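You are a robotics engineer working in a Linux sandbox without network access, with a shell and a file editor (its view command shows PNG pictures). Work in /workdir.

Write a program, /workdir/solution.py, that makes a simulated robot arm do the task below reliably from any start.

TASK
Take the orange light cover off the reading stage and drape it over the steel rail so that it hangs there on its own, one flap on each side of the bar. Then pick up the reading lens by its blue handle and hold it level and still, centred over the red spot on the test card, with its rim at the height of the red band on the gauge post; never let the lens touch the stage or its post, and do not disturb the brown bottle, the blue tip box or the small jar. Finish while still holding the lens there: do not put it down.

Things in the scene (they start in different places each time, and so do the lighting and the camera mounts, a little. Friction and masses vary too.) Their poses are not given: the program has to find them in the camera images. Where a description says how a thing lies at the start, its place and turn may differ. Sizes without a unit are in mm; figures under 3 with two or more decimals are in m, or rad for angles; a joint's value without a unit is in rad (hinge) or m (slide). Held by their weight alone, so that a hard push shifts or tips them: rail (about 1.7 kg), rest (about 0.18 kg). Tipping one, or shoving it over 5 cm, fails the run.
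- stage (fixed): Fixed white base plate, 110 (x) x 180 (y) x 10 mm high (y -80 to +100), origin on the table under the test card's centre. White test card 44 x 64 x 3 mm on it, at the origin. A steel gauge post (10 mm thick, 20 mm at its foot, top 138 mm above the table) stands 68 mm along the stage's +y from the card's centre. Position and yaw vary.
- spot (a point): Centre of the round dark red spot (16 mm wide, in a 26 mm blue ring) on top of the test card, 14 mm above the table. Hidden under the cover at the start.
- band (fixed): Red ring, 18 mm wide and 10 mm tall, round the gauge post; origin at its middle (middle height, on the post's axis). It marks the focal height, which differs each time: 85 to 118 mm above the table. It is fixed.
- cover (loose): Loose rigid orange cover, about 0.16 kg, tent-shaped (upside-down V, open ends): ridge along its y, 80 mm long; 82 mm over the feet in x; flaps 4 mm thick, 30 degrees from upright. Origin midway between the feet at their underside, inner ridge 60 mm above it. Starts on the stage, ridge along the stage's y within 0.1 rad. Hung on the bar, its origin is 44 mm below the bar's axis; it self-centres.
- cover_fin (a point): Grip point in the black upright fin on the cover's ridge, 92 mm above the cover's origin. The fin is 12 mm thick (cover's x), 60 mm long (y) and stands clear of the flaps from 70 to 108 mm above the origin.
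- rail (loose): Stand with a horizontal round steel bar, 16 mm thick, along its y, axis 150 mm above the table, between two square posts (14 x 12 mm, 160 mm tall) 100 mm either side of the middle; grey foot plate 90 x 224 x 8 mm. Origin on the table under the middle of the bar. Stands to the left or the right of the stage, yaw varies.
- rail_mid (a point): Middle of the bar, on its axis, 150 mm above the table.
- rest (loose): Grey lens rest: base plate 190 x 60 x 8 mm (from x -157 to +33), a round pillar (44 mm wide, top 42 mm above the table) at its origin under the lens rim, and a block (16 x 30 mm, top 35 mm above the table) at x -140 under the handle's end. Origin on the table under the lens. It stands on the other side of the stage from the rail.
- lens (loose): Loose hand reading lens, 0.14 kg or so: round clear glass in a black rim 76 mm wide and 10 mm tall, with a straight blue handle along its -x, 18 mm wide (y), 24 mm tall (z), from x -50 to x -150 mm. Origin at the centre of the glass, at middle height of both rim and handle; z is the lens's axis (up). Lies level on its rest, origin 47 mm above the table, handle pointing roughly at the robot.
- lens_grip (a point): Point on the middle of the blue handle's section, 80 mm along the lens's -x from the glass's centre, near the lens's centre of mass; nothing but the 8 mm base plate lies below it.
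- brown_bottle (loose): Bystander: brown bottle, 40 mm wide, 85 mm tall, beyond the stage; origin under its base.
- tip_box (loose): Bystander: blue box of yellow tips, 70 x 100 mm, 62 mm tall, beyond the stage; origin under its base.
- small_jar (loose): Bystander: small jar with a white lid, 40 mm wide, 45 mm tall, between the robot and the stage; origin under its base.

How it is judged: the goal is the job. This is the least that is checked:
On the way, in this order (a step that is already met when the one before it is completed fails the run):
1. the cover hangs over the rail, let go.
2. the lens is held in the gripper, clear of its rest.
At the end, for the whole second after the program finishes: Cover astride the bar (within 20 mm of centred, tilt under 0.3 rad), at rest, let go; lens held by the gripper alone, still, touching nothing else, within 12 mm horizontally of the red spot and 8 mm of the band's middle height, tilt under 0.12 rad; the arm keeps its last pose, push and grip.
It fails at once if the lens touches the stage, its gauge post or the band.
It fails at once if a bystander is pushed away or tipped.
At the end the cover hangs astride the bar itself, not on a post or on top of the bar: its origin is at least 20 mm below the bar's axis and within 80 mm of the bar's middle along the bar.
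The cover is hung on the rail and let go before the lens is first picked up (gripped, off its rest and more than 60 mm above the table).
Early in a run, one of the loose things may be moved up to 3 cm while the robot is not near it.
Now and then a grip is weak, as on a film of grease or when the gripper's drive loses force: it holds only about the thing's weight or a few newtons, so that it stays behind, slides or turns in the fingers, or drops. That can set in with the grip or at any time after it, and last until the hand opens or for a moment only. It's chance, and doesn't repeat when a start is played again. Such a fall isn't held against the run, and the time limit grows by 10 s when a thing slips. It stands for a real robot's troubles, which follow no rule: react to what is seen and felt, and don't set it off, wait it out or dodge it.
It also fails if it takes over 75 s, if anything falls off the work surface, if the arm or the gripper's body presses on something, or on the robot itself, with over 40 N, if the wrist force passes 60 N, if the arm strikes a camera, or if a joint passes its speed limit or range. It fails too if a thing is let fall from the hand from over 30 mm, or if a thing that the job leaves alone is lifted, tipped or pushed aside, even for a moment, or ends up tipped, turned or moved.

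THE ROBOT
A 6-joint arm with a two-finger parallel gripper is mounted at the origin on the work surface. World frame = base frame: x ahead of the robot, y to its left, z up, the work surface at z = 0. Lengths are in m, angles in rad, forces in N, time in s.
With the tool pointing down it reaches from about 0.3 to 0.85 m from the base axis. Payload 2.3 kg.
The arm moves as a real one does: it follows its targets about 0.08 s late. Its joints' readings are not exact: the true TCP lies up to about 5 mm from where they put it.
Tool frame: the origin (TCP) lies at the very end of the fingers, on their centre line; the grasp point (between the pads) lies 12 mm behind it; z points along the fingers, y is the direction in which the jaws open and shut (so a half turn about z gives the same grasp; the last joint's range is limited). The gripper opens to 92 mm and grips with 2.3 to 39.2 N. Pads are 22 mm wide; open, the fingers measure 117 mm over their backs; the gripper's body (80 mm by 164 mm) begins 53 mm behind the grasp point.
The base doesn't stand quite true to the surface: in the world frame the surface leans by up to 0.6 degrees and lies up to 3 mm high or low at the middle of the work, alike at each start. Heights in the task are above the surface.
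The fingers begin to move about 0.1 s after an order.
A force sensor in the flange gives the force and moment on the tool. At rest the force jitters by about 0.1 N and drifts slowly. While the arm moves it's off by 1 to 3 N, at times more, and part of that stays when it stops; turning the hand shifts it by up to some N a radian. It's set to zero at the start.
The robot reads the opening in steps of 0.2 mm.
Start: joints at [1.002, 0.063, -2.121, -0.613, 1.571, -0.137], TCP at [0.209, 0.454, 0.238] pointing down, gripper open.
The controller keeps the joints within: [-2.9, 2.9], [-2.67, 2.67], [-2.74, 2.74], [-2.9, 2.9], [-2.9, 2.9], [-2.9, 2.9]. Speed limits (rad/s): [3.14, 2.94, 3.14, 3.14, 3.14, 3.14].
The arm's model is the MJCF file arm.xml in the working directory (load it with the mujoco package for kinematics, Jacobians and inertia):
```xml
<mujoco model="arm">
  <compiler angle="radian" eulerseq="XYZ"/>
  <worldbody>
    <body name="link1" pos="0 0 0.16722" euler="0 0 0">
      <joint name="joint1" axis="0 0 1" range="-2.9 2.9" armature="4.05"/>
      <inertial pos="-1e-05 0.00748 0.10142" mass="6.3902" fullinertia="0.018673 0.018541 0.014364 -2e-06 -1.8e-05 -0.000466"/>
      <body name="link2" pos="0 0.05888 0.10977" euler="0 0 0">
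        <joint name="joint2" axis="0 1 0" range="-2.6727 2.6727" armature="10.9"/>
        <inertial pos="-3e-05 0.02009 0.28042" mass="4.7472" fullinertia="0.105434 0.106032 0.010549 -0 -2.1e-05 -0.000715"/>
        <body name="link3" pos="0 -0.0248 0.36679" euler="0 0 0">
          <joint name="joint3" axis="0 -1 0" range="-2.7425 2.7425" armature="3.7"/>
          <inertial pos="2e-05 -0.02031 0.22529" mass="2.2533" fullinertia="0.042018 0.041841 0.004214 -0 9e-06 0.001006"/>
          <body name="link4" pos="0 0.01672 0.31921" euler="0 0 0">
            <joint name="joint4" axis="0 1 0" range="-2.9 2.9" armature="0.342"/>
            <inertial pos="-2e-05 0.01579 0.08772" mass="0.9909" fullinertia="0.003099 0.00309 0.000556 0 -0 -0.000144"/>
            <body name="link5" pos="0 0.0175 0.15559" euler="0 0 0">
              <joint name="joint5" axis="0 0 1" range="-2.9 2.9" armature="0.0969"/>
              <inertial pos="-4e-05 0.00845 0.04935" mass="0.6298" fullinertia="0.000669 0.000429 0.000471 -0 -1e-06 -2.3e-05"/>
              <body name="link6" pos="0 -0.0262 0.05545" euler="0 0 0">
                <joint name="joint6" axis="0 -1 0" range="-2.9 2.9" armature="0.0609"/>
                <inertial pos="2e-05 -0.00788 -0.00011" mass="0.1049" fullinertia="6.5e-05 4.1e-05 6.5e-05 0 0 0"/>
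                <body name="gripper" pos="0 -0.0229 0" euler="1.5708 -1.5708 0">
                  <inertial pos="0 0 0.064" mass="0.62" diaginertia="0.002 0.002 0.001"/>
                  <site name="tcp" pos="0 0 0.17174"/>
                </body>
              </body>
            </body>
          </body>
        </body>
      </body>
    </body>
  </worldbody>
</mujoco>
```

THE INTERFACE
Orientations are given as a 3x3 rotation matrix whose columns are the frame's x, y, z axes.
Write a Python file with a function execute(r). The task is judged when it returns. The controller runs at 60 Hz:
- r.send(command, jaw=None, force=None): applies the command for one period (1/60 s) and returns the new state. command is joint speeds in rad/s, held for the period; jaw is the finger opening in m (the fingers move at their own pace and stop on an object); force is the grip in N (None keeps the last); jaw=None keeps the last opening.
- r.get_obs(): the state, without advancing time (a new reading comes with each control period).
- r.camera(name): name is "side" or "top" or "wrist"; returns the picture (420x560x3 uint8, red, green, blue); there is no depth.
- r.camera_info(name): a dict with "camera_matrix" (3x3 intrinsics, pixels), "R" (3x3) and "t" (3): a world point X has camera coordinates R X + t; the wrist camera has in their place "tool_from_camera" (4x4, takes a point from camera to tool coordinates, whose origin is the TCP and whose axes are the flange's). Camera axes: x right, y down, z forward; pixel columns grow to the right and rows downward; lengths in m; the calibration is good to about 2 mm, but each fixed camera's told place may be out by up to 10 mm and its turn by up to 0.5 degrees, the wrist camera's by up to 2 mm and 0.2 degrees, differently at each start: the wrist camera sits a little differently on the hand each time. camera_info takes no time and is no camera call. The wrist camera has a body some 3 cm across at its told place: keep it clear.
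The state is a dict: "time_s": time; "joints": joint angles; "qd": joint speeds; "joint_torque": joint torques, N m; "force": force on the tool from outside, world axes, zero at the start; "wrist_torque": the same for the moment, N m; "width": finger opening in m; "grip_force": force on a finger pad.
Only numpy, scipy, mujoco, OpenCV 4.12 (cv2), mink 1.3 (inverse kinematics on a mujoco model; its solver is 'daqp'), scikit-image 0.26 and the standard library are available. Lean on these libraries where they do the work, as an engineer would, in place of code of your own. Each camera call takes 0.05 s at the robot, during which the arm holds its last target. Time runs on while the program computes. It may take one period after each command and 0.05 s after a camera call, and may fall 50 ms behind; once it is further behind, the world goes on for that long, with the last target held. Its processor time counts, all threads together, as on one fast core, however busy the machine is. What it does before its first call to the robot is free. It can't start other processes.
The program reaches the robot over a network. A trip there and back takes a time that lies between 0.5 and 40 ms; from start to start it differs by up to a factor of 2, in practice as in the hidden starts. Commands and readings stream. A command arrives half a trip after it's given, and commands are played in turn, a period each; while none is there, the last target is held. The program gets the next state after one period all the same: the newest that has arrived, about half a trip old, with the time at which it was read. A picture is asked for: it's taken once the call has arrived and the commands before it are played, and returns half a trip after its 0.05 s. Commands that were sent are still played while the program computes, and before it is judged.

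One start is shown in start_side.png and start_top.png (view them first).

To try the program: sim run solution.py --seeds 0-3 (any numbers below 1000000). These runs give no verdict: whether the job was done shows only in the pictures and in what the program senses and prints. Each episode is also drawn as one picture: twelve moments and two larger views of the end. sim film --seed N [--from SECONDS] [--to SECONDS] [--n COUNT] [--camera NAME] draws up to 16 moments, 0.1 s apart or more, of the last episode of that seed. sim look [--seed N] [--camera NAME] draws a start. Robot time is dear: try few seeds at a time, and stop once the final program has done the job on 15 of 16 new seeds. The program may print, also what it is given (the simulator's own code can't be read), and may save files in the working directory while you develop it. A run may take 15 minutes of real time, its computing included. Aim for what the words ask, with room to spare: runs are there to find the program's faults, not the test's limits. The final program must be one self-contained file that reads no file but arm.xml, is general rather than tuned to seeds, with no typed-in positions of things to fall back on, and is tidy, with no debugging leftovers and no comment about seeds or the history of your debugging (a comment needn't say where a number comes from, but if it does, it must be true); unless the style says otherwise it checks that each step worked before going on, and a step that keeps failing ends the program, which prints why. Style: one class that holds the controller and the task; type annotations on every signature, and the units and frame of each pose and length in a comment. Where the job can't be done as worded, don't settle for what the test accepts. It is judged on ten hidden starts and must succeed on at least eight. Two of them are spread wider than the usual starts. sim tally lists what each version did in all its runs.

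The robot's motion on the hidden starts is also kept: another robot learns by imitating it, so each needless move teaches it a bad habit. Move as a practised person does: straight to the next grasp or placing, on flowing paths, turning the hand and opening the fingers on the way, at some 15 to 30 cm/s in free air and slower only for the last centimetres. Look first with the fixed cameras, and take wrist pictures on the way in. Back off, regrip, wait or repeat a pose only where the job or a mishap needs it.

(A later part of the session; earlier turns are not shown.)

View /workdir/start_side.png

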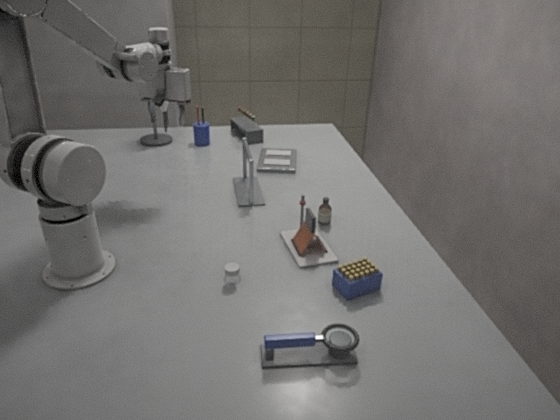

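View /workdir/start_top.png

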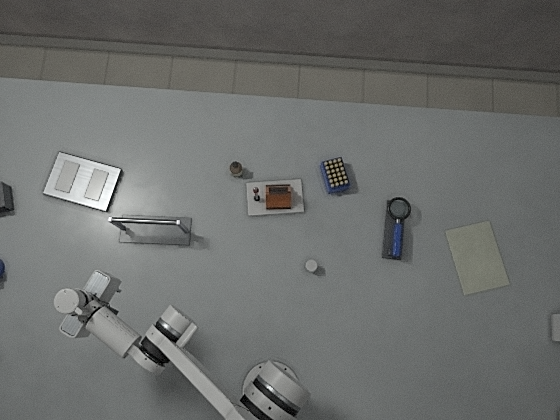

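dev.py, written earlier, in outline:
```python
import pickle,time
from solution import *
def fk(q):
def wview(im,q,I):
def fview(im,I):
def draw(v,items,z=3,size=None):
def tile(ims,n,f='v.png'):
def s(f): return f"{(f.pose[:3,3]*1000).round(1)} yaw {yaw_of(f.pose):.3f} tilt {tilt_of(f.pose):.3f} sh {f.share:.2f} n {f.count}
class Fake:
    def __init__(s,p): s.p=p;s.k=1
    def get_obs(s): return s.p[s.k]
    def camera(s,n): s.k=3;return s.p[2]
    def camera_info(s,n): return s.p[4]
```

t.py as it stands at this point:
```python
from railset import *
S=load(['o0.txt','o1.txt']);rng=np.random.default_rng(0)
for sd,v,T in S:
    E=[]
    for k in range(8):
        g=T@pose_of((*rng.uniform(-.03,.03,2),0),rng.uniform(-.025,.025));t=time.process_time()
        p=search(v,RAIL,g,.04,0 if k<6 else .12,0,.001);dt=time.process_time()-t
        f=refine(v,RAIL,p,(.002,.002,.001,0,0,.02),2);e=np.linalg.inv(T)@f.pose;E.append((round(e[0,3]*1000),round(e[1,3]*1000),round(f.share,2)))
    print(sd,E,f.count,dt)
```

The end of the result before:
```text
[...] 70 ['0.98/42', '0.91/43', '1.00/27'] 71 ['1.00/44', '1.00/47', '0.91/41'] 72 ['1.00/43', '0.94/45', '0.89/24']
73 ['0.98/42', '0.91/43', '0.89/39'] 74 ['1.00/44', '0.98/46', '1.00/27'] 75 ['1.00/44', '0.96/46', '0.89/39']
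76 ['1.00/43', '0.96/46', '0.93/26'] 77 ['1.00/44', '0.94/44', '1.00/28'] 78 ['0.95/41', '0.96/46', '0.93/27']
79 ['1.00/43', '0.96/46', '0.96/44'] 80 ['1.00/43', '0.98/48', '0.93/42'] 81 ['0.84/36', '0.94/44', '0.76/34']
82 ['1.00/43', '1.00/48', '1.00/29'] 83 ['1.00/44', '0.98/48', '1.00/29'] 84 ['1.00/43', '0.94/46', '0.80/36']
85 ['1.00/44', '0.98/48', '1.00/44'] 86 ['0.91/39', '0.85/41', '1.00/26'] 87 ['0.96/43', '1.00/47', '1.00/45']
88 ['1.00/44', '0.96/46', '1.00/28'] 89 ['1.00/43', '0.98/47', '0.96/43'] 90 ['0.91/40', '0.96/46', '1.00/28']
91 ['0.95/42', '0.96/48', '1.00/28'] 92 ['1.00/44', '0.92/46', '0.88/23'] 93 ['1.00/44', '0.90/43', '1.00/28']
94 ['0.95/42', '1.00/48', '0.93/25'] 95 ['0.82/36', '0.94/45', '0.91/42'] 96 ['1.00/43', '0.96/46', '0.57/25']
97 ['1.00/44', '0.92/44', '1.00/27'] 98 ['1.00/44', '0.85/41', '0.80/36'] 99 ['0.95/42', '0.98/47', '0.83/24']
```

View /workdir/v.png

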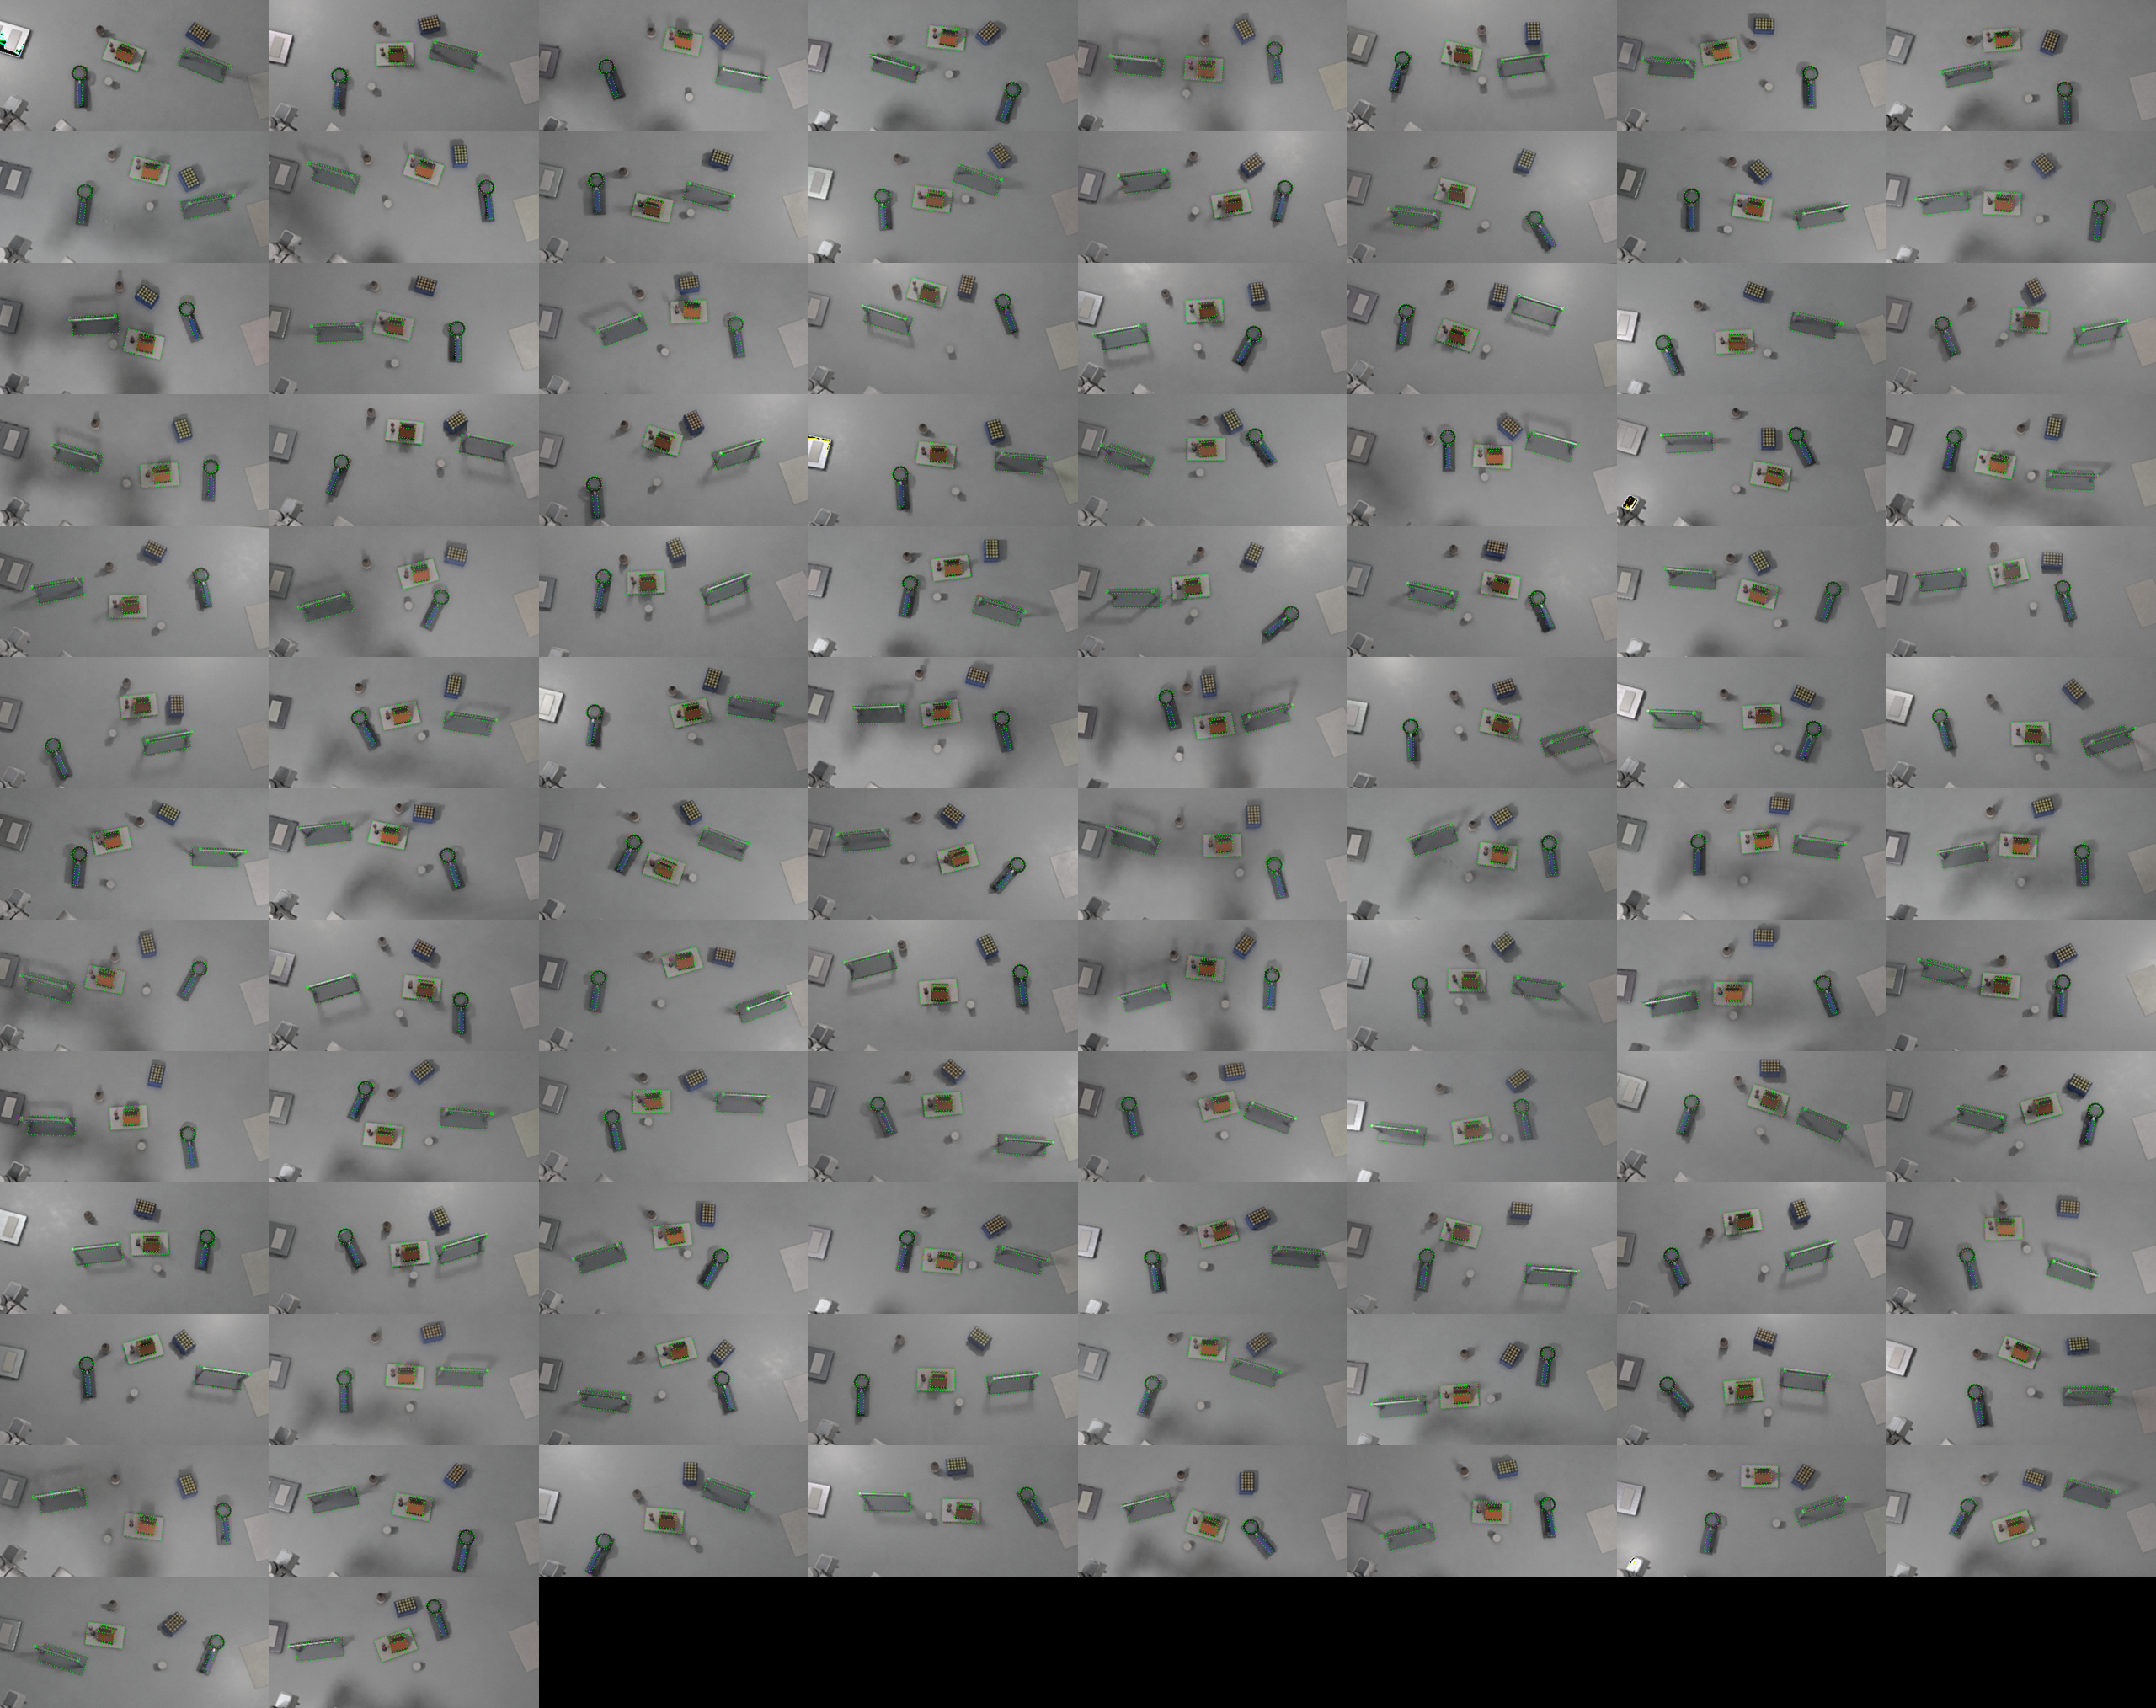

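```bash
cd /workdir; cat > t.py <<'E'
from dev import *
D=pickle.load(open('d/cap0.pkl','rb'));rows=[]
for sd in range(2,100):
    r=LensReader(Fake(('top',D['obs'],cv2.imread(f'd/top_{sd}.png')[...,::-1],D['obs'],D['top_info'])));r.survey()
    v=r.picture('top');p=r.poses['rail']
    f=refine(v,RAIL,search(v,RAIL,p,.025,.08),(.003,.003,0,0,0,.03),2);e=np.linalg.inv(p)@f.pose
    rows.append((np.hypot(e[0,3],e[1,3]),sd,round(f.share,2),e[:2,3].round(3),round(yaw_of(e),3),draw(v,[(RAIL,p)],3,300),draw(v,[(RAIL,f.pose)],3,300)))
rows.sort(key=lambda r:-r[0]);print(min(r[2] for r in rows),np.std([r[4] for r in rows]))
for r in rows[:16]: print(r[1:5])
tile([i for r in rows[:16] for i in r[5:]],8)
E
python t.py
```

View /workdir/v.png

```text
0.47 0.015099062033860713
(92, np.float64(0.47), array([0.005, 0.007]), 0.005)
(30, np.float64(0.58), array([0.003, 0.005]), 0.006)
(9, np.float64(0.77), array([ 0.004, -0.004]), -0.002)
(2, np.float64(0.56), array([0.005, 0.002]), 0.002)
(12, np.float64(0.7), array([ 0.003, -0.005]), -0.002)
(58, np.float64(0.63), array([0.005, 0.001]), -0.03)
(71, np.float64(0.69), array([ 0.004, -0.003]), -0.012)
(31, np.float64(0.64), array([0.001, 0.005]), 0.0)
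(91, np.float64(0.7), array([ 0.005, -0.   ]), 0.001)
(86, np.float64(0.92), array([0.002, 0.004]), -0.002)
(52, np.float64(0.73), array([0.005, 0.001]), -0.0)
(78, np.float64(0.77), array([0.005, 0.   ]), -0.003)
(13, np.float64(0.73), array([ 0.001, -0.004]), -0.001)
(65, np.float64(0.69), array([-0.002,  0.004]), -0.013)
(29, np.float64(0.8), array([0.004, 0.001]), 0.006)
(89, np.float64(0.63), array([-0.002,  0.004]), -0.024)
```

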